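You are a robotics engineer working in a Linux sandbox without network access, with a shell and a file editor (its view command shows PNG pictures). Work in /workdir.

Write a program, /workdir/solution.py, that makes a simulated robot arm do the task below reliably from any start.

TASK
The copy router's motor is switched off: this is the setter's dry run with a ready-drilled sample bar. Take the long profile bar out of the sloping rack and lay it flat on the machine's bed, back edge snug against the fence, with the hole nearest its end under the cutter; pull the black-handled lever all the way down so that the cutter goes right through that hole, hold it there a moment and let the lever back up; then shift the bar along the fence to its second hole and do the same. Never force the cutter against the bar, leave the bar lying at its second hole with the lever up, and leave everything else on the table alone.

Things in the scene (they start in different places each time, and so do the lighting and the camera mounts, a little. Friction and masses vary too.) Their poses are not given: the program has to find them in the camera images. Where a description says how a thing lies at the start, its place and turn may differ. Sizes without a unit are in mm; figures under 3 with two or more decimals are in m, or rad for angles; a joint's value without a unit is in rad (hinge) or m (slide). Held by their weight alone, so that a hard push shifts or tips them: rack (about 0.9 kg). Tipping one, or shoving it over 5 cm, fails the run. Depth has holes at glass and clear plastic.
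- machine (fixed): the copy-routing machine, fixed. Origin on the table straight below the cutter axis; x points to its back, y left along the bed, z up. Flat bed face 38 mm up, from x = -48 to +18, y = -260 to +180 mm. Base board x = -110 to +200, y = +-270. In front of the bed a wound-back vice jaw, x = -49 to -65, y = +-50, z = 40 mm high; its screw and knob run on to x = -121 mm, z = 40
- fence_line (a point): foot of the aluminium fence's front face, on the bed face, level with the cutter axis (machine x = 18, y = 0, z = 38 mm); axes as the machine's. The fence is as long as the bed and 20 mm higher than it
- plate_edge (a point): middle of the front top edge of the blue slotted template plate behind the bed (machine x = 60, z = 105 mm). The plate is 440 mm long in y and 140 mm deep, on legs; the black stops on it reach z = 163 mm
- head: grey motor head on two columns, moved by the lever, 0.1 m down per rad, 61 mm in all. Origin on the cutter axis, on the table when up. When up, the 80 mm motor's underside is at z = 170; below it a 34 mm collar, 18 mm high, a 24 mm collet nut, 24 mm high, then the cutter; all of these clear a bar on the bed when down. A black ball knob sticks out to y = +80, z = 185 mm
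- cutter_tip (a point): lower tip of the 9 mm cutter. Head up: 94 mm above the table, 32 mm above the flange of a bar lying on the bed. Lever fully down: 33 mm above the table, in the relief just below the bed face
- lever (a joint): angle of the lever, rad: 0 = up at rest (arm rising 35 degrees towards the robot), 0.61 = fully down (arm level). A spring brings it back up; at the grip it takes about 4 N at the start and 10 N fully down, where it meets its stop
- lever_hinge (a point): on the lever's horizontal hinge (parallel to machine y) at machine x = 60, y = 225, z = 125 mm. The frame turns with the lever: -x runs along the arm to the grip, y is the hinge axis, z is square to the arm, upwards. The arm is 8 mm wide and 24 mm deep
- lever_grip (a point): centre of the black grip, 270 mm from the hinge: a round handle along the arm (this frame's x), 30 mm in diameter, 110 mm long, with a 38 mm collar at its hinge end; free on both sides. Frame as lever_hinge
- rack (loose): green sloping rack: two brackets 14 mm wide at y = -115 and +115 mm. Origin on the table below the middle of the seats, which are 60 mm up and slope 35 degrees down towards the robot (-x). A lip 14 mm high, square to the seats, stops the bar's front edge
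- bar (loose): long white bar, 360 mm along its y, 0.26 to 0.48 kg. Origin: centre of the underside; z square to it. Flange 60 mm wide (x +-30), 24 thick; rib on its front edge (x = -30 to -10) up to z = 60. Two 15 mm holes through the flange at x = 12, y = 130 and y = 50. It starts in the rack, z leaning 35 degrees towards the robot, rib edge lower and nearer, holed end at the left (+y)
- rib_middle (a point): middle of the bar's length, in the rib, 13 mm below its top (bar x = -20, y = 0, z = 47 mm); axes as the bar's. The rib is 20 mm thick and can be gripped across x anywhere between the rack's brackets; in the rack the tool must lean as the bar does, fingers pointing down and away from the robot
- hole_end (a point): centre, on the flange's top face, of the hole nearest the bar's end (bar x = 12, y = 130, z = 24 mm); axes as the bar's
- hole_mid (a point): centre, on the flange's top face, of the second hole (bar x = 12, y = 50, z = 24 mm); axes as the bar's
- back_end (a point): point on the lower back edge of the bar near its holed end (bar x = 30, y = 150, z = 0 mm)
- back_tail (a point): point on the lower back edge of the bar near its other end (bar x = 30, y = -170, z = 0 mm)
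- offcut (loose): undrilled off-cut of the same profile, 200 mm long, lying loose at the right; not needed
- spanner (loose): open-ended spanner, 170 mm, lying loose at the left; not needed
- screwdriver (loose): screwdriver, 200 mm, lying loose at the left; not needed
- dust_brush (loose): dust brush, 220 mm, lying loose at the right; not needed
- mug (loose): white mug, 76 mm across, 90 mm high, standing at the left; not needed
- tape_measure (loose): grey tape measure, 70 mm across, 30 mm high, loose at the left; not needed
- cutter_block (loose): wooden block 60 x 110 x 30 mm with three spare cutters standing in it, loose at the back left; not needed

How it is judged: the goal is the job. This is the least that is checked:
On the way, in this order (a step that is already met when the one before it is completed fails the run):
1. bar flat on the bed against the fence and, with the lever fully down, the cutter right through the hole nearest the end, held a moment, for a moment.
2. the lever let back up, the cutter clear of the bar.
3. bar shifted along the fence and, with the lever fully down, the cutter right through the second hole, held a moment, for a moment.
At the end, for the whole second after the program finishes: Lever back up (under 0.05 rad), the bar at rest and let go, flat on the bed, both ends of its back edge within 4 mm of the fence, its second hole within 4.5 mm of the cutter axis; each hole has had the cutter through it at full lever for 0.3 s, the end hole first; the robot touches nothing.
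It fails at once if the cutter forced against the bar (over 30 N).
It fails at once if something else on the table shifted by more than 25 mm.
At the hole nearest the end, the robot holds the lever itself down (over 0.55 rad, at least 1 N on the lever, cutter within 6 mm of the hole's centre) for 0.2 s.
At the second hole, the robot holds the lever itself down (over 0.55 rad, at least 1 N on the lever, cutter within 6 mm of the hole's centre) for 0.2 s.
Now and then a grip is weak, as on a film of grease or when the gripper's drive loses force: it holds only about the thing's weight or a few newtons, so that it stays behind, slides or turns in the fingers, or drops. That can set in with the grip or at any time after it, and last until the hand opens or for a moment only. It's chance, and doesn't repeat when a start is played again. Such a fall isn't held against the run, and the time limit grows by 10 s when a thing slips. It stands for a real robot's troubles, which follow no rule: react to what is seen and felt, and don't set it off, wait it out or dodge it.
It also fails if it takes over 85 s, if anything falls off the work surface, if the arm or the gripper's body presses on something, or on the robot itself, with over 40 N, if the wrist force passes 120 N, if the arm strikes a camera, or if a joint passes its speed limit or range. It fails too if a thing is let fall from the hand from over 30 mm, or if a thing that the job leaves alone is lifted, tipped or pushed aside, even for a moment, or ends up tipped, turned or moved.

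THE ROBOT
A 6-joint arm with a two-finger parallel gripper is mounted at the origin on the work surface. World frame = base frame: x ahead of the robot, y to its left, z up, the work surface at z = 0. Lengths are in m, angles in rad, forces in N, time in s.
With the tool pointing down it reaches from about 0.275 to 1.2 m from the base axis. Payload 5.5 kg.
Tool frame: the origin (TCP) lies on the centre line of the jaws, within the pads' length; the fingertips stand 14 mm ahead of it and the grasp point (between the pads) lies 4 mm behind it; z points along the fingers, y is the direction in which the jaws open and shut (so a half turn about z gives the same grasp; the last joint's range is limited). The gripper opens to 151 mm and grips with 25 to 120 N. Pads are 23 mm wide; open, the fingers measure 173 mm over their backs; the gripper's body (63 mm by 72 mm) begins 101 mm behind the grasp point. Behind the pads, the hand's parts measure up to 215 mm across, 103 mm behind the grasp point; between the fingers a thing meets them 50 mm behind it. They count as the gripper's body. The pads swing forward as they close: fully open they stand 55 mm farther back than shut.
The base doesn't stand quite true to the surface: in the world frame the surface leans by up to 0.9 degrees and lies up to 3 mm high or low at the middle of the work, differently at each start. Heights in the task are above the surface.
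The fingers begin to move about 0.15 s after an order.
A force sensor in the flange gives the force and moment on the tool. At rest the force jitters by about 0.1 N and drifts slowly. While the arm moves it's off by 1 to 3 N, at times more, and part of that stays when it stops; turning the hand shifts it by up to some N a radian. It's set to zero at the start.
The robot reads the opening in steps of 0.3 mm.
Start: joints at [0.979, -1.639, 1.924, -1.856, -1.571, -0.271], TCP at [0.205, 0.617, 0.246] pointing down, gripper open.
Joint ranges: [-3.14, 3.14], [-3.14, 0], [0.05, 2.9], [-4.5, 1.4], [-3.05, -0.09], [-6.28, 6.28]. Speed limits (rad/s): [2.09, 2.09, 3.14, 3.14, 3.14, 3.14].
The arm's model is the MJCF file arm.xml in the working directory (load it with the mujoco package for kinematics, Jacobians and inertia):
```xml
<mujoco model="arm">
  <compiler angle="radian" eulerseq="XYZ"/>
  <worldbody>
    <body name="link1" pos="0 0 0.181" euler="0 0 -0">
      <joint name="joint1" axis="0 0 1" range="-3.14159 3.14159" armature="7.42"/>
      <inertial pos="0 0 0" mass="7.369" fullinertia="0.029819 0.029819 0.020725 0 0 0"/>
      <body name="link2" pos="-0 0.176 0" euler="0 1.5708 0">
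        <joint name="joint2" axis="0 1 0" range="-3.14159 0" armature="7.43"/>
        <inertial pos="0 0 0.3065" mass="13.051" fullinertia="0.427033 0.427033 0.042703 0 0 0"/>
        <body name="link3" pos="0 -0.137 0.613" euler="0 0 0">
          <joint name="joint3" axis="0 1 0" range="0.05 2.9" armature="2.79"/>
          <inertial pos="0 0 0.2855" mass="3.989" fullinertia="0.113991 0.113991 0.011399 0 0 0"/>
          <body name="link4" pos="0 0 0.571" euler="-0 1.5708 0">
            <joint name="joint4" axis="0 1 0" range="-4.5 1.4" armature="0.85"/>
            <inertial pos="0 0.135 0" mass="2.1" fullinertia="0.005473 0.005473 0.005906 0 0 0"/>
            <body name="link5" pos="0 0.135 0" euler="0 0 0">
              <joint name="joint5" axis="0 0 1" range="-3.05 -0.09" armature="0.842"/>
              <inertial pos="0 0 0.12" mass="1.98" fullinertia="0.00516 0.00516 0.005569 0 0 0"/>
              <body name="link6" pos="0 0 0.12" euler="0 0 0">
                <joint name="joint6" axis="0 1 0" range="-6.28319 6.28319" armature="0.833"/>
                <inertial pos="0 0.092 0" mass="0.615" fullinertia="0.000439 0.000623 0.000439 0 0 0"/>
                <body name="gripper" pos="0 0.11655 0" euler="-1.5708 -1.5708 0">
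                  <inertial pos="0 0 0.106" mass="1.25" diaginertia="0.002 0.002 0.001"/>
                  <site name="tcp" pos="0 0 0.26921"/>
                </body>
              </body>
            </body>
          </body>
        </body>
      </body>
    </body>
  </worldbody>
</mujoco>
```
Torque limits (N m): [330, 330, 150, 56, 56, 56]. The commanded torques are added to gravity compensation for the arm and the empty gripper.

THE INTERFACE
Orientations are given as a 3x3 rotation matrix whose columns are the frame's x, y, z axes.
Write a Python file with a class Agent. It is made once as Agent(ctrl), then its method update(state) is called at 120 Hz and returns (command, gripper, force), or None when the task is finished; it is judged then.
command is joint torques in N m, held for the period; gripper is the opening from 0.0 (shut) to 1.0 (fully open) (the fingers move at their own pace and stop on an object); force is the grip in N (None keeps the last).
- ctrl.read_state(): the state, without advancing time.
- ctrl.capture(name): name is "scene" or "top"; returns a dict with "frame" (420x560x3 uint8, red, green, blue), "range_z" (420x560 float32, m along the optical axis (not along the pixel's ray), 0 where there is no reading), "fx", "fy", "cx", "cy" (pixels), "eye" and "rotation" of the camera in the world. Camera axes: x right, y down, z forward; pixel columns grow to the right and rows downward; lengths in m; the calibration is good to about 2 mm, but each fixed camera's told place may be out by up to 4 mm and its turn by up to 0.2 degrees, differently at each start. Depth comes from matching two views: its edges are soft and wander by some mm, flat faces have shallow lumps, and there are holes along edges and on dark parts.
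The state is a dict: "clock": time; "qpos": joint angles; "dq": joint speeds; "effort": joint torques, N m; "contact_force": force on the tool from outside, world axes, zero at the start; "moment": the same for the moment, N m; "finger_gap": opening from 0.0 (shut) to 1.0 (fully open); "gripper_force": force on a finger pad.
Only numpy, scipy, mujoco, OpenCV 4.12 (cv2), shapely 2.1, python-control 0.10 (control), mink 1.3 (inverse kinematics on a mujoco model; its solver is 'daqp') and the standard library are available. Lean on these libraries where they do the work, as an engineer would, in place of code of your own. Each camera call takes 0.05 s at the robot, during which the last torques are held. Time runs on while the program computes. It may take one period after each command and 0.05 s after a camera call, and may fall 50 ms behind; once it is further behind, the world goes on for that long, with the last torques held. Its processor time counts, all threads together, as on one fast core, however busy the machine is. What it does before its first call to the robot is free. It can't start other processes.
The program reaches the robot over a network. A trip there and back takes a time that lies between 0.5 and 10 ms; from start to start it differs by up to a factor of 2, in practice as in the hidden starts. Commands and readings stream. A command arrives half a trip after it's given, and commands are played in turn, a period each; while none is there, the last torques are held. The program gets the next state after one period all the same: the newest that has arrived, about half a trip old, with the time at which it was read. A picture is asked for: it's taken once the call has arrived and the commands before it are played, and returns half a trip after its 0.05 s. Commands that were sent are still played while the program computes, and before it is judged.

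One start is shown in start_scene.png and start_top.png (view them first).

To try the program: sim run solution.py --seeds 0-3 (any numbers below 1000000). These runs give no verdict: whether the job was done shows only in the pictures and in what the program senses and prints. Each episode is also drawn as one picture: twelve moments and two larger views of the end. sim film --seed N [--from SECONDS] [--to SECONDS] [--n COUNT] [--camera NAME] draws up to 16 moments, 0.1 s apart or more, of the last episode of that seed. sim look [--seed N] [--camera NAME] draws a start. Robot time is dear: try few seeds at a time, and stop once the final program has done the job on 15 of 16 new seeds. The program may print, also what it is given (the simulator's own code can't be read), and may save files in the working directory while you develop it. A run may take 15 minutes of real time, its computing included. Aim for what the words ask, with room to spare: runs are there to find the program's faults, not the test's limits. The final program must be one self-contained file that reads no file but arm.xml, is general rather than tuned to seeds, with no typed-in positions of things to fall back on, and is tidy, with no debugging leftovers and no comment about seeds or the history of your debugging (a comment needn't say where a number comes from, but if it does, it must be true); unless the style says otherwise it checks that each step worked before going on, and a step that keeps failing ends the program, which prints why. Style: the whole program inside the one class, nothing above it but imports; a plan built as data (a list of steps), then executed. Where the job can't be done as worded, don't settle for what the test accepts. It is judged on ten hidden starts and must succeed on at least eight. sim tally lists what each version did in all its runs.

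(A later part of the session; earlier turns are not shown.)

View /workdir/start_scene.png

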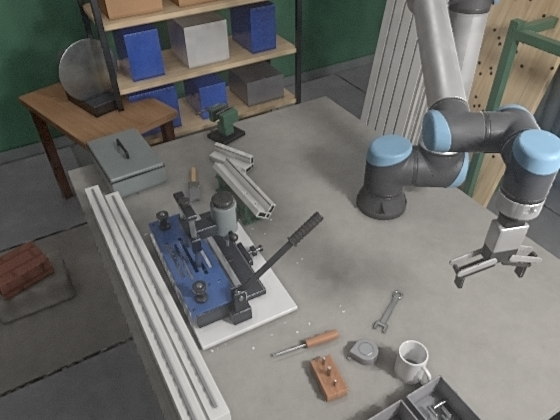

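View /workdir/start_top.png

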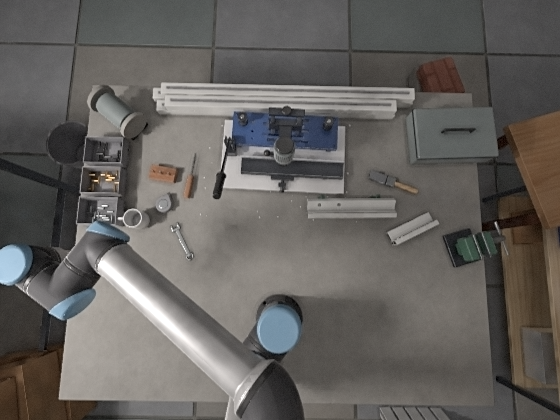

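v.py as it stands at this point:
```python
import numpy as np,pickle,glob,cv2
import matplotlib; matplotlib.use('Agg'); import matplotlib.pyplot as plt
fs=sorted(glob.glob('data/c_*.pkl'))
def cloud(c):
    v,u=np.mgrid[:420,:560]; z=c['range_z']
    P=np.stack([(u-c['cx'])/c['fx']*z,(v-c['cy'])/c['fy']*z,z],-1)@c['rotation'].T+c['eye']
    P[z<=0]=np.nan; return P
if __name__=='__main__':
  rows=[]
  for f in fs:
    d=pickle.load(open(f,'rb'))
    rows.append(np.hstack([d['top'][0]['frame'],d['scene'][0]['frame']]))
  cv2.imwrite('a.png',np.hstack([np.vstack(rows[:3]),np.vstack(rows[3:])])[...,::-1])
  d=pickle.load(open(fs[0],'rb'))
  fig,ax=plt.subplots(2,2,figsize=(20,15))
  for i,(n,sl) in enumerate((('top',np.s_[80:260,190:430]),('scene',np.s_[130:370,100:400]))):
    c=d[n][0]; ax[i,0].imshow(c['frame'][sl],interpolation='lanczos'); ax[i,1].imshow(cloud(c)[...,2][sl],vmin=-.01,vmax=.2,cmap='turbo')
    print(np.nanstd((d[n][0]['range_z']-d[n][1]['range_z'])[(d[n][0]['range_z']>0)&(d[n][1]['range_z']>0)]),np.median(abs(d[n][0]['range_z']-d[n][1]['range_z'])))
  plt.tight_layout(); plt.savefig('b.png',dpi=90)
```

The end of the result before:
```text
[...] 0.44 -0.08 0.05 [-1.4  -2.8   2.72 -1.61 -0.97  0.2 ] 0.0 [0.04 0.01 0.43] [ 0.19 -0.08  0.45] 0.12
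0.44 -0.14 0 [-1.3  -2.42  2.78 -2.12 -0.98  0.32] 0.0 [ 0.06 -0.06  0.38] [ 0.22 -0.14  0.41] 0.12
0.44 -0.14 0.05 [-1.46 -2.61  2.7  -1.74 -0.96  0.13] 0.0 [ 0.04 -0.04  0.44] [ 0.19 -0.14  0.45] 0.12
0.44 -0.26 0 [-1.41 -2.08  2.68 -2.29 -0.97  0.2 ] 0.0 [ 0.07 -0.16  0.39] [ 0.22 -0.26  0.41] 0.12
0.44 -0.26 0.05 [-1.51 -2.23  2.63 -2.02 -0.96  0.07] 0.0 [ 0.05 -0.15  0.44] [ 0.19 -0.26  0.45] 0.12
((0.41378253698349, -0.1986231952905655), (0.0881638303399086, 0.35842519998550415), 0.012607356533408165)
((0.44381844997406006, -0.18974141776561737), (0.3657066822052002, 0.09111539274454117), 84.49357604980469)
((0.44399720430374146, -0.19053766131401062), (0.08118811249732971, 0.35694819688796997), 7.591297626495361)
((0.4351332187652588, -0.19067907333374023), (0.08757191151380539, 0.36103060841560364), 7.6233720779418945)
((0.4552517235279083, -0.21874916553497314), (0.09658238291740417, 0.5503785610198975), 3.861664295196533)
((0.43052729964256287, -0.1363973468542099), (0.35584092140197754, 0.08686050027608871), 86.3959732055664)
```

```bash
cd /workdir; cat > solution.py <<'E'
import cv2
import mink
import mujoco
import numpy as np
from scipy.ndimage import map_coordinates
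from scipy.optimize import least_squares
from scipy.spatial.transform import Rotation


class Agent:
    """Dry run of a copy router: seat the sample bar and plunge through both of its holes.

    The plan is a list of steps, each an action and a check. Actions are generators that
    yield once per control period. Poses are 4x4 matrices in the machine's frame and all
    figures are in m, rad, N and s, unless stated otherwise.
    """

    class Fault(Exception):
        """One attempt at a step went wrong."""

    DT = 1 / 120
    ATTEMPTS = 4
    SPEED_LIMITS = np.array([2.09, 2.09, 3.14, 3.14, 3.14, 3.14])
    TORQUE_LIMITS = np.array([330, 330, 150, 56, 56, 56])
    BANDWIDTH = np.array([20, 20, 22, 26, 26, 26])
    FRICTION = np.array([0, 0, 0, 0, 0, 0])
    FULL_GAP = 0.151
    X, Y, Z = np.eye(3)

    # The bar, in its own frame: flange and rib as boxes, and its cross-section (x, z).
    BAR_BOXES = np.array([[[-0.03, -0.18, 0], [0.03, 0.18, 0.024]],
                          [[-0.03, -0.18, 0], [-0.01, 0.18, 0.060]]])
    PROFILE = np.array([[-30, 0], [30, 0], [30, 24], [-10, 24], [-10, 60], [-30, 60]]) / 1000
    HOLE_END, HOLE_MID = 0.130, 0.050
    RIB_WIDTH = 0.020
    RACK_LEAN = np.radians(35)

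    # The machine, in its own frame.
    BED_Z = 0.038
    SEATED_X = -0.012            # bar origin when its back edge is on the fence
    HINGE = np.array([0.060, 0.225, 0.125])
    LEVER_RADIUS = 0.270
    LEVER_TRAVEL = 0.61
    HANDLE_WIDTH = 0.030
    CLEAR_Z = 0.40               # the fingertips pass over the lever and the head
    # Edges that each camera sees clearly: two ends (mm) and the direction of the brighter side.
    MACHINE_EDGES = {
        "top": [((-110, 220, 4), (-110, 30, 4), (1, 0, 0)),
                ((-110, -30, 4), (-110, -260, 4), (1, 0, 0)),
                ((-105, -270, 16), (-60, -270, 16), (0, 1, 0)),
                ((40, -270, 16), (190, -270, 16), (0, 1, 0)),
                ((110, 270, 16), (190, 270, 16), (0, -1, 0)),
                ((70, -220, 105), (150, -220, 105), (0, -1, 0)),
                ((95, 220, 105), (150, 220, 105), (0, 1, 0)),
                ((-42, 180, 38), (12, 180, 38), (0, 1, 0)),
                ((-42, -260, 38), (12, -260, 38), (0, -1, 0)),
                ((18, -250, 38), (18, -60, 38), (1, 0, 0)),
                ((18, 170, 38), (18, 60, 38), (1, 0, 0)),
                ((-132, 240, 260), (-198, 240, 306), (0, 1, 0)),
                ((-132, 210, 260), (-198, 210, 306), (0, -1, 0))],
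        "scene": [((-100, 270, 0), (190, 270, 0), (0, -1, 0)),
                  ((-110, 260, 16), (-110, 20, 16), (1, 0, 0)),
                  ((60, 170, 105), (60, 60, 105), (-1, 0, 0)),
                  ((-48, 170, 38), (-48, 60, 38), (-1, 0, 0)),
                  ((12, 229, 144), (-111, 229, 230), (-1, 0, -1))]}

    def __init__(self, ctrl):
        self.ctrl = ctrl
        self.model = mujoco.MjModel.from_xml_path("arm.xml")
        self.model.opt.gravity[:] = 0
        self.data = mujoco.MjData(self.model)
        self.reference = mink.Configuration(self.model)
        self.task = mink.FrameTask("tcp", "site", position_cost=1.0, orientation_cost=0.5)
        self.limits = [mink.ConfigurationLimit(self.model, min_distance_from_limits=0.02)]

        self.machine = np.eye(4)     # machine frame in the world
        self.cameras = {}            # refined camera poses and depth scales
        self.bar = None              # pose of the bar when last seen
        self.lever = None            # angle of the lever when last seen
        self.plunged = False
        self.opening, self.grip_force = 1.0, 60.0
        self.raw_force = np.zeros(6)
        self.force_zero = np.zeros(6)
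        self.state = ctrl.read_state()
        self.reset_servo()

        self.plan = [
            ("find the machine and the bar", self.survey, self.check_survey, ()),
            ("lay the end hole under the cutter", self.bring_bar, self.check_bar, (self.HOLE_END,)),
            ("plunge through the end hole", self.plunge, self.check_plunge, (self.HOLE_END,)),
            ("shift the bar to its second hole", self.bring_bar, self.check_bar, (self.HOLE_MID,)),
            ("plunge through the second hole", self.plunge, self.check_plunge, (self.HOLE_MID,)),
            ("leave the bar at its second hole", self.bring_bar, self.check_bar, (self.HOLE_MID,)),
        ]
        self.program = self.execute()

    # ------------------------------------------------------------------ running the plan

    def update(self, state):
        self.state = state
        wrench = np.r_[state["contact_force"], state["moment"]]
        self.raw_force += 0.4 * (wrench - self.raw_force)
        try:
            next(self.program)
        except StopIteration:
            return None
        return self.servo(), self.opening, self.grip_force

    def execute(self):
        for name, action, check, args in self.plan:
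            for _ in range(self.ATTEMPTS):
                try:
                    yield from action(*args)
                    problem = check(*args)
                except self.Fault as fault:
                    problem = str(fault)
                if not problem:
                    self.report(f"done: {name}")
                    break
                self.report(f"{name}: {problem}")
            else:
                self.report(f"giving up, could not {name}: {problem}")
                return
        self.report("job finished")

    def report(self, text):
        print(f"[{self.state['clock']:5.1f} s] {text}")

    # ------------------------------------------------------------------ steps and their checks

    def survey(self):
        yield from self.go_limp()
        views = {name: self.capture(name, 3) for name in self.MACHINE_EDGES}
        self.locate_machine(views)
        self.interpret(views)
        yield from self.resume()

    def check_survey(self):
        return "the bar is not in sight" if self.bar is None else None

    def bring_bar(self, hole):
        """Fetch or slide the bar, whichever it needs, and look at the result."""
        if not self.check_bar(hole):
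            return
        try:
            if self.bar is not None and self.lies_on_bed():
                yield from self.slide_bar(hole)
            elif self.bar is not None:
                yield from self.fetch_bar()
        except self.Fault as fault:
            self.report(fault)
            yield from self.let_go()
        yield from self.look()

    def check_bar(self, hole):
        if self.bar is None:
            return "the bar is not in sight"
        if not self.lies_on_bed():
            return "the bar is not flat on the bed"
        miss = self.apply(self.bar, [0.012, hole, 0.024])[1]
        gaps = 0.018 - self.apply(self.bar, [[0.03, 0.15, 0], [0.03, -0.17, 0]])[:, 0]
        if abs(miss) > 0.0012 or gaps.max() > 0.002:
            return f"hole {miss * 1e3:.1f} mm off the cutter, bar {gaps.max() * 1e3:.1f} mm off the fence"
        return None

    def lies_on_bed(self):
        offset = self.bar[:3, 3] - [self.SEATED_X, -0.09, self.BED_Z]
        turn = Rotation.from_matrix(self.bar[:3, :3]).as_rotvec()
        return np.all(np.abs(offset) < [0.005, 0.13, 0.005]) and np.all(np.abs(turn) < [0.03, 0.12, 0.04])

    def plunge(self, hole):
        """Pull the lever to its stop, hold it, let it up and look at the result."""
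        self.plunged = False
        yield from self.bring_bar(hole)
        if self.check_bar(hole):
            raise self.Fault(self.check_bar(hole))
        try:
            yield from self.take_lever()
            yield from self.stroke_lever()
        except self.Fault as fault:
            self.report(fault)
        yield from self.let_go()
        yield from self.look()

    def check_plunge(self, _hole):
        if not self.plunged:
            return "the lever was not held fully down"
        if self.lever is None or self.lever > 0.04:
            return "the lever is not back up"
        return None

    # ------------------------------------------------------------------ handling the bar

    def rib_grasp(self, along):
        """Tool pose in the bar's frame. It tilts towards the bar's tail, which keeps the
        wrist away from the robot's base at the rack and from the motor at the bed."""
        down = self.pose(turn=np.pi * (self.X + self.Y) / np.sqrt(2))
        return self.pose([-0.020, along, 0.049], 0.2 * self.X) @ down @ self.pose(0.004 * self.Z)

    def take_bar(self, along):
        grasp = self.bar @ self.rib_grasp(along)
        near = self.shifted(grasp, 0.050 * self.bar[:3, 2])
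        self.set_gap(0.048)
        yield from self.travel(near)
        yield from self.tare()
        if (yield from self.move([grasp], speed=0.07, limit=9)):
            raise self.Fault("the fingers met something on the way to the rib")
        yield from self.close_on(self.RIB_WIDTH, 80)

    def fetch_bar(self):
        """Carry the bar to the front of the bed, pass it under the cutter and seat it."""
        if self.bar[2, 2] < np.cos(0.9):
            raise self.Fault("the bar lies with its rib out of reach")
        yield from self.take_bar(0.0)
        grasp = self.rib_grasp(0.0)
        y = -self.HOLE_END
        lifted = self.shifted(self.goal, self.Z * max(0.115 - self.bar[2, 3], 0.05))
        over_front = self.pose([-0.060, y, 0.110]) @ grasp
        low_front = self.pose([-0.045, y, self.BED_Z + 0.016]) @ grasp
        by_fence = self.pose([self.SEATED_X - 0.008, y, self.BED_Z + 0.010]) @ grasp
        if (yield from self.move([lifted, over_front, low_front, by_fence], speed=0.16, limit=18,
                                 holding=self.RIB_WIDTH)):
            raise self.Fault("the bar met something on the way to the bed")
        yield from self.touch(self.X, 0.020, "the fence")
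        yield from self.move([self.shifted(self.goal, -0.002 * self.X)])
        yield from self.touch(-self.Z, 0.020, "the bed")
        yield from self.seat_bar()

    def slide_bar(self, hole):
        """Slide the bar along the fence, holding it well to the right of the motor."""
        shift = -self.apply(self.bar, [0.012, hole, 0.024])[1]
        along = min(-0.100 - max(self.bar[1, 3], -hole), 0.0)
        yield from self.take_bar(along)
        if (yield from self.move([self.shifted(self.goal, shift * self.Y)], speed=0.06, limit=20,
                                 holding=self.RIB_WIDTH, give=[self.X, self.Z])):
            raise self.Fault("the bar jammed on the bed")
        yield from self.seat_bar()

    def seat_bar(self):
        """Press the bar on to the fence and the bed, ease off and let go."""
        yield from self.press([9, 0, -3], 0.9)
        yield from self.press([2, 0, -1], 0.3)
        yield from self.let_go()

    # ------------------------------------------------------------------ working the lever

    def lever_frame(self, angle):
        return self.pose(self.HINGE, (self.LEVER_TRAVEL - angle) * self.Y)

    def lever_grasp(self, angle):
        return self.lever_frame(angle) @ self.pose([-self.LEVER_RADIUS, 0, -0.006], np.pi * self.X)

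    def take_lever(self):
        grasp = self.lever_grasp(0.0)
        self.set_gap(0.065)
        yield from self.move([self.shifted(grasp, -0.075 * grasp[:3, 2])])
        yield from self.tare()
        if (yield from self.move([grasp], speed=0.10, limit=8)):
            raise self.Fault("the fingers met something on the way to the lever")
        yield from self.close_on(self.HANDLE_WIDTH, 60)

    def stroke_lever(self):
        """Go down until the load steps up above the spring's, which must be at the stop."""
        angle, blocked = yield from self.swing_lever(0.0, self.LEVER_TRAVEL + 0.06)
        if not blocked:
            self.report("the lever's stop was not felt")
        elif angle < self.LEVER_TRAVEL - 0.06:
            self.report(f"the lever was blocked at {angle:.2f} rad")
            self.bar = None
        else:
            yield from self.wait(0.2)
            seen = self.measure_lever(self.capture("scene", 1))
            loads = []
            for _ in range(round(0.7 / self.DT)):
                loads.append(-self.force() @ self.goal[:3, 2])
                yield
            self.plunged = seen is not None and seen > self.LEVER_TRAVEL - 0.04 and min(loads) > 6
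            self.report(f"lever held down: felt {angle:.3f} rad, seen {seen} rad, {min(loads):.1f} to {max(loads):.1f} N")
        yield from self.swing_lever(angle, -0.02)

    def swing_lever(self, angle, end):
        """Lead the handle round its hinge, giving way along and across the arm.
        Returns the angle reached and whether the lever refused to go further."""
        downwards = end > angle
        rate, surplus = 0.0, 0.0
        while (end - angle) * (1 if downwards else -1) > 0:
            frame = self.lever_frame(angle)
            load = self.force() @ frame[:3, 2]
            if downwards:
                excess = load - (4 + 6 * angle / self.LEVER_TRAVEL)
                if angle > 0.1 and (excess - surplus > 4.5 or excess > 8):
                    return angle, True
                surplus += (excess - surplus) * self.DT / (0.6 if angle > 0.1 else 0.05)
                # Slowly where the cutter enters the hole and where the stop is due.
                wanted = np.interp(angle, [0.22, 0.29, 0.35, 0.39, 0.50, 0.58], [0.4, 0.08, 0.08, 0.3, 0.3, 0.06])
            else:
                if load < -3:
                    return angle, True
                wanted = -np.interp(angle, [0.02, 0.14], [0.08, 0.45])
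            rate += np.clip(wanted - rate, -1.5 * self.DT, 1.5 * self.DT)
            angle += rate * self.DT
            goal = self.lever_frame(angle) @ np.linalg.inv(frame) @ self.goal
            self.aim(self.shifted(goal, self.give_way([frame[:3, 0], self.Y])))
            yield
        return angle, False

    # ------------------------------------------------------------------ gripper

    def set_gap(self, gap):
        self.opening = gap / self.FULL_GAP

    def gap(self):
        return self.state["finger_gap"] * self.FULL_GAP

    def close_on(self, width, force):
        """Close the fingers, letting the hand centre itself on the thing between them."""
        self.grip_force = force
        self.set_gap(0.0)
        for _ in range(round(0.9 / self.DT)):
            self.aim(self.shifted(self.goal, self.give_way([self.goal[:3, 1]])))
            yield
        if abs(self.gap() - width) > 0.005:
            raise self.Fault(f"the fingers closed to {self.gap() * 1e3:.0f} mm, not {width * 1e3:.0f} mm")

    def let_go(self):
        """Open the fingers and draw them back along their length."""
        self.set_gap(max(self.gap(), self.RIB_WIDTH) + 0.028)
        yield from self.wait(0.5)
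        yield from self.move([self.shifted(self.goal, -0.06 * self.goal[:3, 2])])

    # ------------------------------------------------------------------ motion

    def wait(self, seconds):
        for _ in range(round(seconds / self.DT)):
            yield

    def tare(self):
        yield from self.wait(0.15)
        self.force_zero = self.raw_force.copy()

    def force(self):
        return (self.raw_force - self.force_zero)[:3] @ self.machine[:3, :3]

    def give_way(self, axes, push=np.zeros(3), slack=1.5):
        """One period's displacement along the axes that brings the applied force towards push."""
        axes = np.array(axes)
        error = axes @ (self.force() + push)
        error -= np.clip(error, -slack, slack)
        return np.clip(0.0012 * error, -0.03, 0.03) @ axes * self.DT

    def press(self, push, seconds):
        for _ in range(round(seconds / self.DT)):
            self.aim(self.shifted(self.goal, self.give_way([self.X, self.Z], np.array(push), slack=0)))
            yield

    def touch(self, direction, reach, what):
        """Creep along direction until the bar in the hand meets something."""
        yield from self.tare()
        step = 0.014 * self.DT
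        for _ in range(round(reach / step)):
            if -self.force() @ direction > 4:
                return
            self.aim(self.shifted(self.goal, step * direction))
            yield
        raise self.Fault(f"{what} was not felt")

    def travel(self, target):
        """Go to a pose by way of the height that clears the machine."""
        corners = [self.shifted(p, self.Z * max(self.CLEAR_Z - p[2, 3], 0)) for p in (self.goal, target)]
        yield from self.move(corners + [target], speed=0.5)

    def move(self, waypoints, speed=0.3, limit=np.inf, holding=None, give=None):
        """Follow straight minimum-jerk legs that overlap to round the corners.
        Stops and returns True if the force passes limit."""
        start, legs, begin = self.goal, [], 0.0
        probe = mink.Configuration(self.model, self.reference.q)
        for a, b in zip([start] + waypoints, waypoints):
            shift = b[:3, 3] - a[:3, 3]
            turn = Rotation.from_matrix(b[:3, :3] @ a[:3, :3].T).as_rotvec()
            length = np.linalg.norm(shift)
            duration = max(length / speed, 1.5 * np.sqrt(length), 0.75 * np.linalg.norm(turn), 0.2,
                           self.joint_time(probe, a, shift, turn))
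            if legs:
                begin += legs[-1][1] - 0.45 * min(legs[-1][1], duration)
            legs.append((begin, duration, shift, turn))
        given = np.zeros(3)
        for t in np.arange(self.DT, begin + legs[-1][1] + self.DT, self.DT):
            if holding and abs(self.gap() - holding) > 0.006:
                raise self.Fault("the grip was lost")
            if np.linalg.norm(self.force()) > limit:
                return True
            if give:
                given += self.give_way(give)
            goal = self.shifted(start, given)
            for begin, duration, shift, turn in legs:
                u = np.clip((t - begin) / duration, 0, 1)
                share = u ** 3 * (10 - 15 * u + 6 * u * u)
                goal = self.shifted(goal, share * shift, share * turn)
            self.aim(goal)
            yield
        return False

    def joint_time(self, probe, start, shift, turn, samples=8):
        """Duration of a leg that keeps every joint well under its speed limit."""
        duration = 0.0
        for u in np.arange(1, samples + 1) / samples:
            before = probe.q.copy()
            for _ in range(3):
                self.solve_ik(probe, self.shifted(start, u * shift, u * turn))
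            share = np.max(np.abs(probe.q - before) / self.SPEED_LIMITS)
            duration = max(duration, share * samples * 1.875 / 0.65)
        if np.abs(self.task.compute_error(probe)).max() > 0.003:
            raise self.Fault("a pose is out of the arm's reach")
        return duration

    def solve_ik(self, configuration, goal):
        self.task.set_target(mink.SE3.from_matrix(self.machine @ goal))
        step = mink.solve_ik(configuration, [self.task], 1.0, "daqp", damping=1e-6, limits=self.limits)
        configuration.integrate_inplace(step, 1.0)

    def aim(self, goal):
        self.goal = goal
        self.solve_ik(self.reference, goal)

    def reset_servo(self):
        """Take the arm's present place as the reference."""
        self.reference.update(self.state["qpos"])
        tool = self.reference.get_transform_frame_to_world("tcp", "site").as_matrix()
        self.goal = np.linalg.inv(self.machine) @ tool
        self.last_q = self.reference.q.copy()
        self.speed, self.acceleration, self.integral = np.zeros((3, 6))
        self.limp = False

    def go_limp(self):
        """Rest on gravity compensation alone, a safe command to hold while computing."""
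        yield from self.wait(0.1)
        self.limp = True
        yield

    def resume(self):
        yield from self.wait(0.06)
        self.reset_servo()

    def servo(self):
        """Computed-torque tracking of the reference, with an integral term and friction feed-forward."""
        if self.limp:
            return np.zeros(6)
        q, dq = self.state["qpos"], self.state["dq"]
        speed = (self.reference.q - self.last_q) / self.DT
        self.acceleration += 0.4 * (np.clip((speed - self.speed) / self.DT, -8, 8) - self.acceleration)
        self.last_q, self.speed = self.reference.q.copy(), speed
        error, w = self.last_q - q, self.BANDWIDTH
        self.integral = np.clip(self.integral + 4 * w * w * error * self.DT, -4, 4)
        self.data.qpos[:], self.data.qvel[:] = q, dq
        self.data.qacc[:] = self.acceleration + w * w * error + 1.6 * w * (speed - dq) + self.integral
        mujoco.mj_inverse(self.model, self.data)
        torque = self.data.qfrc_inverse + self.FRICTION * np.tanh(speed / 0.01)
        return np.clip(torque, -self.TORQUE_LIMITS, self.TORQUE_LIMITS)

    # ------------------------------------------------------------------ seeing

    def look(self):
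        """Draw the arm out of both cameras' way and see where the bar and the lever are."""
        vantage = self.pose([-0.25, 0.33, self.CLEAR_Z], np.pi * self.X)
        yield from self.move([self.shifted(self.goal, self.Z * max(self.CLEAR_Z - self.goal[2, 3], 0)), vantage],
                             speed=0.5)
        yield from self.go_limp()
        self.interpret({name: self.capture(name, 2) for name in self.MACHINE_EDGES})
        yield from self.resume()

    def interpret(self, views):
        for name, view in views.items():
            view.update(self.cameras[name])
        self.lever = self.measure_lever(views["scene"])
        self.bar = self.locate_bar(views)

    def capture(self, name, count):
        """Average a few pictures into one view, with its points in the camera's frame."""
        shots = [self.ctrl.capture(name) for _ in range(count)]
        shot = shots[0]
        depths = np.array([s["range_z"] for s in shots])
        readings = (depths > 0).sum(0)
        depth = np.where(readings > 0, depths.sum(0) / np.maximum(readings, 1), np.nan)
        v, u = np.indices(depth.shape)
        colour = np.mean([s["frame"] for s in shots], axis=0, dtype=np.float32)
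        told = np.eye(4)
        told[:3, :3], told[:3, 3] = shot["rotation"], shot["eye"]
        rays = np.dstack([(u - shot["cx"]) / shot["fx"], (v - shot["cy"]) / shot["fy"], np.ones(u.shape)])
        return {"colour": colour, "grey": cv2.cvtColor(colour, cv2.COLOR_RGB2GRAY),
                "points": rays * depth[..., None], "told": told,
                "focal": np.array([shot["fx"], shot["fy"]]), "centre": np.array([shot["cx"], shot["cy"]]),
                **self.cameras.get(name, {})}

    @staticmethod
    def project(view, points, camera=None):
        camera = view["pose"] if camera is None else camera
        local = (points - camera[:3, 3]) @ camera[:3, :3]
        return local[..., :2] / local[..., 2:] * view["focal"] + view["centre"]

    @staticmethod
    def brightness(view, pixels, order=1):
        return map_coordinates(view["grey"], [pixels[..., 1], pixels[..., 0]], order=order,
                               prefilter=False, mode="nearest")

    def find_edges(self, view, camera, points, tangents, bright, radius):
        """Search across each model edge point for the steepest rise in brightness towards bright.
        Returns the pixels found, the unit normals in the picture and which ones are usable."""
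        pixels = self.project(view, points, camera)
        along = self.project(view, points + 1e-3 * tangents, camera) - pixels
        normals = along[:, ::-1] * [1, -1] / np.linalg.norm(along, axis=1, keepdims=True)
        side = self.project(view, points + 1e-3 * bright, camera) - pixels
        normals *= np.where(np.sum(side * normals, axis=1) < 0, -1, 1)[:, None]
        offsets = np.arange(-radius - 0.5, radius + 0.55, 0.1)
        profile = self.brightness(view, pixels[:, None] + offsets[:, None] * normals[:, None], order=3)
        rise = profile[:, 10:] - profile[:, :-10]
        best = rise.argmax(1)
        usable = (best > 0) & (best < rise.shape[1] - 1) & (rise.max(1) > 6)
        return pixels + offsets[best + 5, None] * normals, normals, usable

    @staticmethod
    def sample_edges(edges, spacing):
        """Points along (start, end, side) edges, each with its edge's tangent and side."""
        rows = []
        for a, b, side in edges:
            length = np.linalg.norm(b - a)
            line = np.linspace(a, b, max(round(length / spacing), 2))
            rows.append(np.hstack([line, np.tile(np.r_[(b - a) / length, side], (len(line), 1))]))
        return np.hsplit(np.vstack(rows), 3)

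    def fit_table(self, view):
        """The table's plane in the camera's frame: upward unit normal and distance from the lens."""
        local = view["points"][::3, ::3].reshape(-1, 3)
        world = self.apply(view["told"], local)
        near = (np.abs(world[:, 2]) < 0.03) & (np.hypot(world[:, 0] - 0.4, world[:, 1]) < 0.7)
        local, height = local[near], world[near, 2] - np.median(world[near, 2])
        for tolerance in (0.015, 0.009, 0.007, 0.007):
            flat = local[np.abs(height) < tolerance]
            plane = np.linalg.lstsq(flat, -np.ones(len(flat)), rcond=None)[0]
            distance = 1 / np.linalg.norm(plane)
            height = (local @ plane + 1) * distance
        return plane * distance, distance

    def locate_machine(self, views):
        """Fit the machine's pose, and small corrections to both cameras, to its edges and the table."""
        tables = {name: self.fit_table(view) for name, view in views.items()}
        top, (normal, distance) = views["top"], tables["top"]
        red, _, blue = np.moveaxis(top["colour"], 2, 0)
        plate = (blue > 1.3 * red) & (np.abs(top["points"] @ normal + distance - 0.105) < 0.02)
        joined = cv2.dilate(plate.astype(np.uint8), np.ones((7, 7), np.uint8))
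        _, labels = cv2.connectedComponents(joined)
        if plate.sum() < 500:
            raise self.Fault("the blue template plate is not in sight")
        plate &= labels == np.bincount(labels[plate]).argmax()
        outline = self.apply(top["told"], top["points"][plate])[:, :2]
        centre, _, degrees = cv2.minAreaRect(outline.astype(np.float32))
        rough = self.pose([*centre, 0], np.radians((degrees + 45) % 90 - 45) * self.Z) @ self.pose(-0.130 * self.X)
        samples = {name: self.sample_edges(np.array(edges) / [[1000], [1000], [1]], 0.005)
                   for name, edges in self.MACHINE_EDGES.items()}

        def unpack(x):
            machine, *errors = [self.pose(row[:3], row[3:]) for row in x.reshape(3, 6)]
            machine = rough @ machine
            return machine, {name: np.linalg.inv(machine) @ views[name]["told"] @ error
                             for name, error in zip(views, errors)}

        def residuals(x, found, scale):
            machine, cameras = unpack(x)
            parts = [x[6:] / np.tile(np.repeat([0.002, 0.0015], 3), 2), [machine[2, 3] / 0.002]]
            for name, (pixels, normals, usable) in found.items():
                miss = np.sum((self.project(views[name], samples[name][0], cameras[name]) - pixels) * normals, axis=1)
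                parts.append(np.arctan(miss[usable] / scale) * scale)
                parts.append((cameras[name][:3, :3] @ tables[name][0])[:2] / 0.0005)
            return np.concatenate(parts)

        x = np.zeros(18)
        for radius in (4, 3, 2, 1.5):
            cameras = unpack(x)[1]
            found = {name: self.find_edges(views[name], cameras[name], *samples[name], radius) for name in views}
            x = least_squares(residuals, x, args=(found, radius / 2), x_scale=1e-3, max_nfev=5).x
        if min(usable.mean() for _, _, usable in found.values()) < 0.6:
            raise self.Fault("the machine's edges do not match the pictures")
        self.machine, cameras = unpack(x)
        self.cameras = {name: {"pose": pose, "scale": pose[2, 3] / tables[name][1]} for name, pose in cameras.items()}

    def measure_lever(self, view):
        """The angle at which the lever's arm shows as a dark stripe, or None."""
        angles = np.arange(-0.06, 0.70, 0.005)
        stripe = np.array([[[-r, 0, z] for r in np.arange(0.11, 0.205, 0.005)] for z in (-0.023, -0.008, 0.006, 0.023)])
        points = np.array([self.apply(self.lever_frame(a), stripe) for a in angles])
        below, low, high, above = np.moveaxis(self.brightness(view, self.project(view, points)), 1, 0)
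        contrast = np.mean(np.minimum(below, above) - np.maximum(low, high), axis=1)
        if contrast.max() < 10:
            return None
        return round(float(np.mean(angles[contrast > 0.8 * contrast.max()])), 3)

    def locate_bar(self, views):
        """Fit the bar to every raised white streak of its length, in each way it can lie."""
        best, best_score = None, 0.55
        for streak in self.bar_streaks(views["top"]):
            middle = streak.mean(0)
            axis = np.linalg.svd(streak - middle, full_matrices=False)[2][0]
            axis *= np.sign(axis[1])
            reach = (streak - middle) @ axis
            middle += axis * (reach.max() + reach.min()) / 2
            across = np.cross(axis, self.Z) / np.hypot(*axis[:2])
            frame = self.pose(middle)
            frame[:3, :3] = np.column_stack([across, axis, np.cross(across, axis)])
            # Lean, and the point of the cross-section (x, z) at the middle of the streak.
            for lean, x, z in ((0, -0.020, 0.052), (self.RACK_LEAN, -0.003, 0.040), (0, -0.005, 0.036),
                               (np.pi / 2, 0.025, 0.012), (-2.4, -0.022, 0.006)):
                guess = frame @ self.pose(turn=-lean * self.Y) @ self.pose([-x, 0, -z])
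                bar, score = self.fit_bar(views, guess)
                if score > best_score:
                    best, best_score = bar, score
                if best_score > 0.8:
                    return best
        return best

    def bar_streaks(self, view):
        """Point sets about as long as the bar, cut from the top view at several heights."""
        points = self.apply(view["pose"], view["points"] * view["scale"])
        x, y, z = np.moveaxis(points, 2, 0)
        table = np.median(view["grey"][np.abs(z) < 0.01])
        white = (view["grey"] > table) & (x < 0.005) & (x > -0.5) & (np.abs(y) < 0.65) & (z < 0.16)
        for height in (0.075, 0.045, 0.060, 0.030):
            mask = white & (z > height)
            joined = cv2.morphologyEx(mask.astype(np.uint8), cv2.MORPH_CLOSE, np.ones((3, 3), np.uint8))
            _, labels = cv2.connectedComponents(joined)
            for label in np.flatnonzero(np.bincount(labels[mask]) > 120):
                streak = points[mask & (labels == label)]
                width, length = sorted(cv2.minAreaRect(streak[:, :2].astype(np.float32))[1])
                if 0.31 < length < 0.40 and width < 0.12:
                    yield streak

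    def hits_bar(self, points, eye):
        """Whether the bar lies between each point and the eye, all in the bar's frame."""
        t = (self.BAR_BOXES[:, :, None] - points) / (eye - points)
        enter, leave = t.min(1).max(-1), t.max(1).min(-1)
        return np.any((leave > enter) & (leave > 0), axis=0)

    def bar_model(self, eye):
        """What an eye sees of the bar: points on its outline, and points on its faces with their normals."""
        corners = np.insert(self.PROFILE, 1, 0, axis=1)
        sides = np.roll(corners, -1, axis=0) - corners
        outward = np.cross(self.Y, sides) / np.linalg.norm(sides, axis=1, keepdims=True)
        facing = np.sum((eye - corners) * outward, axis=1) > 0
        half, edges, faces = 0.18 * self.Y, [], []
        for i, (corner, side, normal) in enumerate(zip(corners, sides, outward)):
            if facing[i] != facing[i - 1]:
                edges.append((corner - 0.95 * half, corner + 0.95 * half, -normal - outward[i - 1]))
            for end in (1, -1):
                if facing[i] != (end * eye[1] > 0.18):
                    inward = -end * self.Y if facing[i] else -normal
                    dense = [(corner + end * half + u * side, corner + end * half + (1 - u) * side, inward)
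                             for u in (0.15, 0.25, 0.35)]
                    edges += dense
            if facing[i]:
                faces += [(corner + u * side - 0.9 * half, corner + u * side + 0.9 * half, normal) for u in (0.4, 0.6)]
        points, tangents, inward = self.sample_edges(edges, 0.008)
        outline = ~self.hits_bar(points - 0.0005 * inward, eye)
        spots, _, normals = self.sample_edges(faces, 0.012)
        exposed = ~self.hits_bar(spots + 0.0005 * normals, eye)
        return (points[outline], tangents[outline], inward[outline]), (spots[exposed], normals[exposed])

    def points_behind(self, view, points, camera):
        """The depth readings in the direction of points, and whether nothing nearer hides them."""
        u, v = np.clip(np.rint(self.project(view, points, camera)), 0, np.array(view["grey"].shape[::-1]) - 1).T.astype(int)
        measured = self.apply(camera, view["points"][v, u] * view["scale"])
        nearer = np.linalg.norm(points - camera[:3, 3], axis=1) - np.linalg.norm(measured - camera[:3, 3], axis=1)
        return measured, ~(nearer > 0.04)

    def fit_bar(self, views, bar):
        """Refine the bar's pose on its outline and its faces. Returns it with the share that matches."""
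        models = {name: self.bar_model((np.linalg.inv(bar) @ view["pose"])[:3, 3]) for name, view in views.items()}
        for radius in (4, 3, 2, 1.5, 1.5):
            rows, misses, weights, matches = [], [], [], []
            for name, view in views.items():
                (points, tangents, inward), (spots, face_normals) = models[name]
                camera = np.linalg.inv(bar) @ view["pose"]
                pixels, normals, usable = self.find_edges(view, camera, points, tangents, inward, radius)
                unhidden = self.points_behind(view, points, camera)[1]
                here = self.project(view, points, camera)
                slope = np.column_stack([np.sum((self.project(view, points + 1e-4 * axis, camera) - here) * normals, axis=1)
                                         for axis in np.eye(3)]) / 1e-4
                miss = np.sum((pixels - here) * normals, axis=1)
                keep = usable & unhidden
                trust = 1 / 0.3 if name == "top" else 1 / 0.8
                rows.append(np.hstack([slope, np.cross(points, slope)])[keep])
                misses.append(miss[keep])
                weights.append(trust / np.hypot(1, miss[keep] / (radius / 3)))
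                matches.append(np.sum(keep & (np.abs(miss) < 0.8)) / max(unhidden.sum(), 1))

                measured, unhidden = self.points_behind(view, spots, camera)
                miss = np.sum((measured - spots) * face_normals, axis=1)
                keep = unhidden & (np.abs(miss) < 0.03)
                rows.append(np.hstack([face_normals, np.cross(spots, face_normals)])[keep])
                misses.append(miss[keep])
                weights.append(1 / 0.008 / np.hypot(1, miss[keep] / 0.008))
                matches.append(np.sum(keep & (np.abs(miss) < 0.008)) / max(np.sum(unhidden & np.isfinite(miss)), 1))
            weight = np.concatenate(weights)
            design, wanted = np.vstack(rows) * weight[:, None], np.concatenate(misses) * weight
            damping = np.diag(np.repeat([1 / 0.01, 1 / 0.2], 3) ** 2)
            step = np.linalg.solve(design.T @ design + damping, design.T @ wanted)
            bar = bar @ self.pose(step[:3], step[3:])
        return bar, np.mean(matches)

    # ------------------------------------------------------------------ poses

    @staticmethod
    def pose(place=(0, 0, 0), turn=(0, 0, 0)):
        matrix = np.eye(4)
        matrix[:3, :3], matrix[:3, 3] = cv2.Rodrigues(np.array(turn, float))[0], place
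        return matrix

    @classmethod
    def shifted(cls, pose, shift, turn=(0, 0, 0)):
        """A pose moved, and turned about its own origin, along the axes it is expressed in."""
        result = cls.pose(pose[:3, 3] + shift, turn)
        result[:3, :3] = result[:3, :3] @ pose[:3, :3]
        return result

    @staticmethod
    def apply(pose, points):
        return np.asarray(points) @ pose[:3, :3].T + pose[:3, 3]
E
cat > off.py <<'E'
import numpy as np,pickle,glob,time,sys
from solution import Agent,Rotation
import matplotlib; matplotlib.use('Agg'); import matplotlib.pyplot as plt
np.set_printoptions(suppress=True,linewidth=170)
class C:
    def load(s,d): s.d=d; s.i=0
    def read_state(s): return dict(qpos=np.array([0.979,-1.639,1.924,-1.856,-1.571,-0.271]),clock=0)
    def capture(s,n): s.i+=1; return s.d[n][s.i%len(s.d[n])]
def pp(B): return (B[:3,3]*1e3).round(1),np.degrees(Rotation.from_matrix(B[:3,:3]).as_euler('yxz')).round(2)
def draw(a,views,axs,B):
    for ax,(n,v) in zip(axs,views.items()):
        ax.imshow((v['colour']/255)**.8,interpolation='bicubic'); ax.axis('off')
        if B is None: continue
        (p,_,_),_=a.bar_model((np.linalg.inv(B)@v['pose'])[:3,3]); u=a.project(v,a.apply(B,p)); ax.plot(*u.T,'r.',ms=1.5)
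        ax.plot(*a.project(v,a.apply(B,[[.012,.13,.024],[.012,.05,.024]])).T,'g+')
        c=u.mean(0); ax.axis([c[0]-65,c[0]+65,c[1]+50,c[1]-50])
class A(Agent):
    def fit_bar(s,v,g):
        b,sc=super().fit_bar(v,g); s.sc.append(round(float(sc),2)); return b,sc
if __name__=='__main__':
  fs=sorted(glob.glob('data/c_*.pkl')); fig,ax=plt.subplots(3,4,figsize=(22,13)); ax=ax.reshape(-1,2)
  for i,f in enumerate(fs):
    c=C(); c.load(pickle.load(open(f,'rb'))); a=A(c); a.sc=[]; t=time.time()
    views={n:a.capture(n,3) for n in a.MACHINE_EDGES}; a.locate_machine(views); t1=time.time(); a.interpret(views)
    print(*pp(a.machine),[round(v['scale'],4) for v in views.values()],a.lever,a.sc,round(t1-t,2),round(time.time()-t1,2))
    if a.bar is not None: print('   bar',*pp(a.bar))
    draw(a,views,ax[i],a.bar)
  plt.tight_layout(); plt.savefig('a.png',dpi=85)
E
OMP_NUM_THREADS=1 python off.py
```

View /workdir/a.png

```text
Traceback (most recent call last):
  File "/workdir/off.py", line 24, in <module>
    views={n:a.capture(n,3) for n in a.MACHINE_EDGES}; a.locate_machine(views); t1=time.time(); a.interpret(views)
                                                       ~~~~~~~~~~~~~~~~^^^^^^^
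  File "/workdir/solution.py", line 581, in locate_machine
    raise self.Fault("the machine's edges do not match the pictures")
solution.Agent.Fault: the machine's edges do not match the pictures
```

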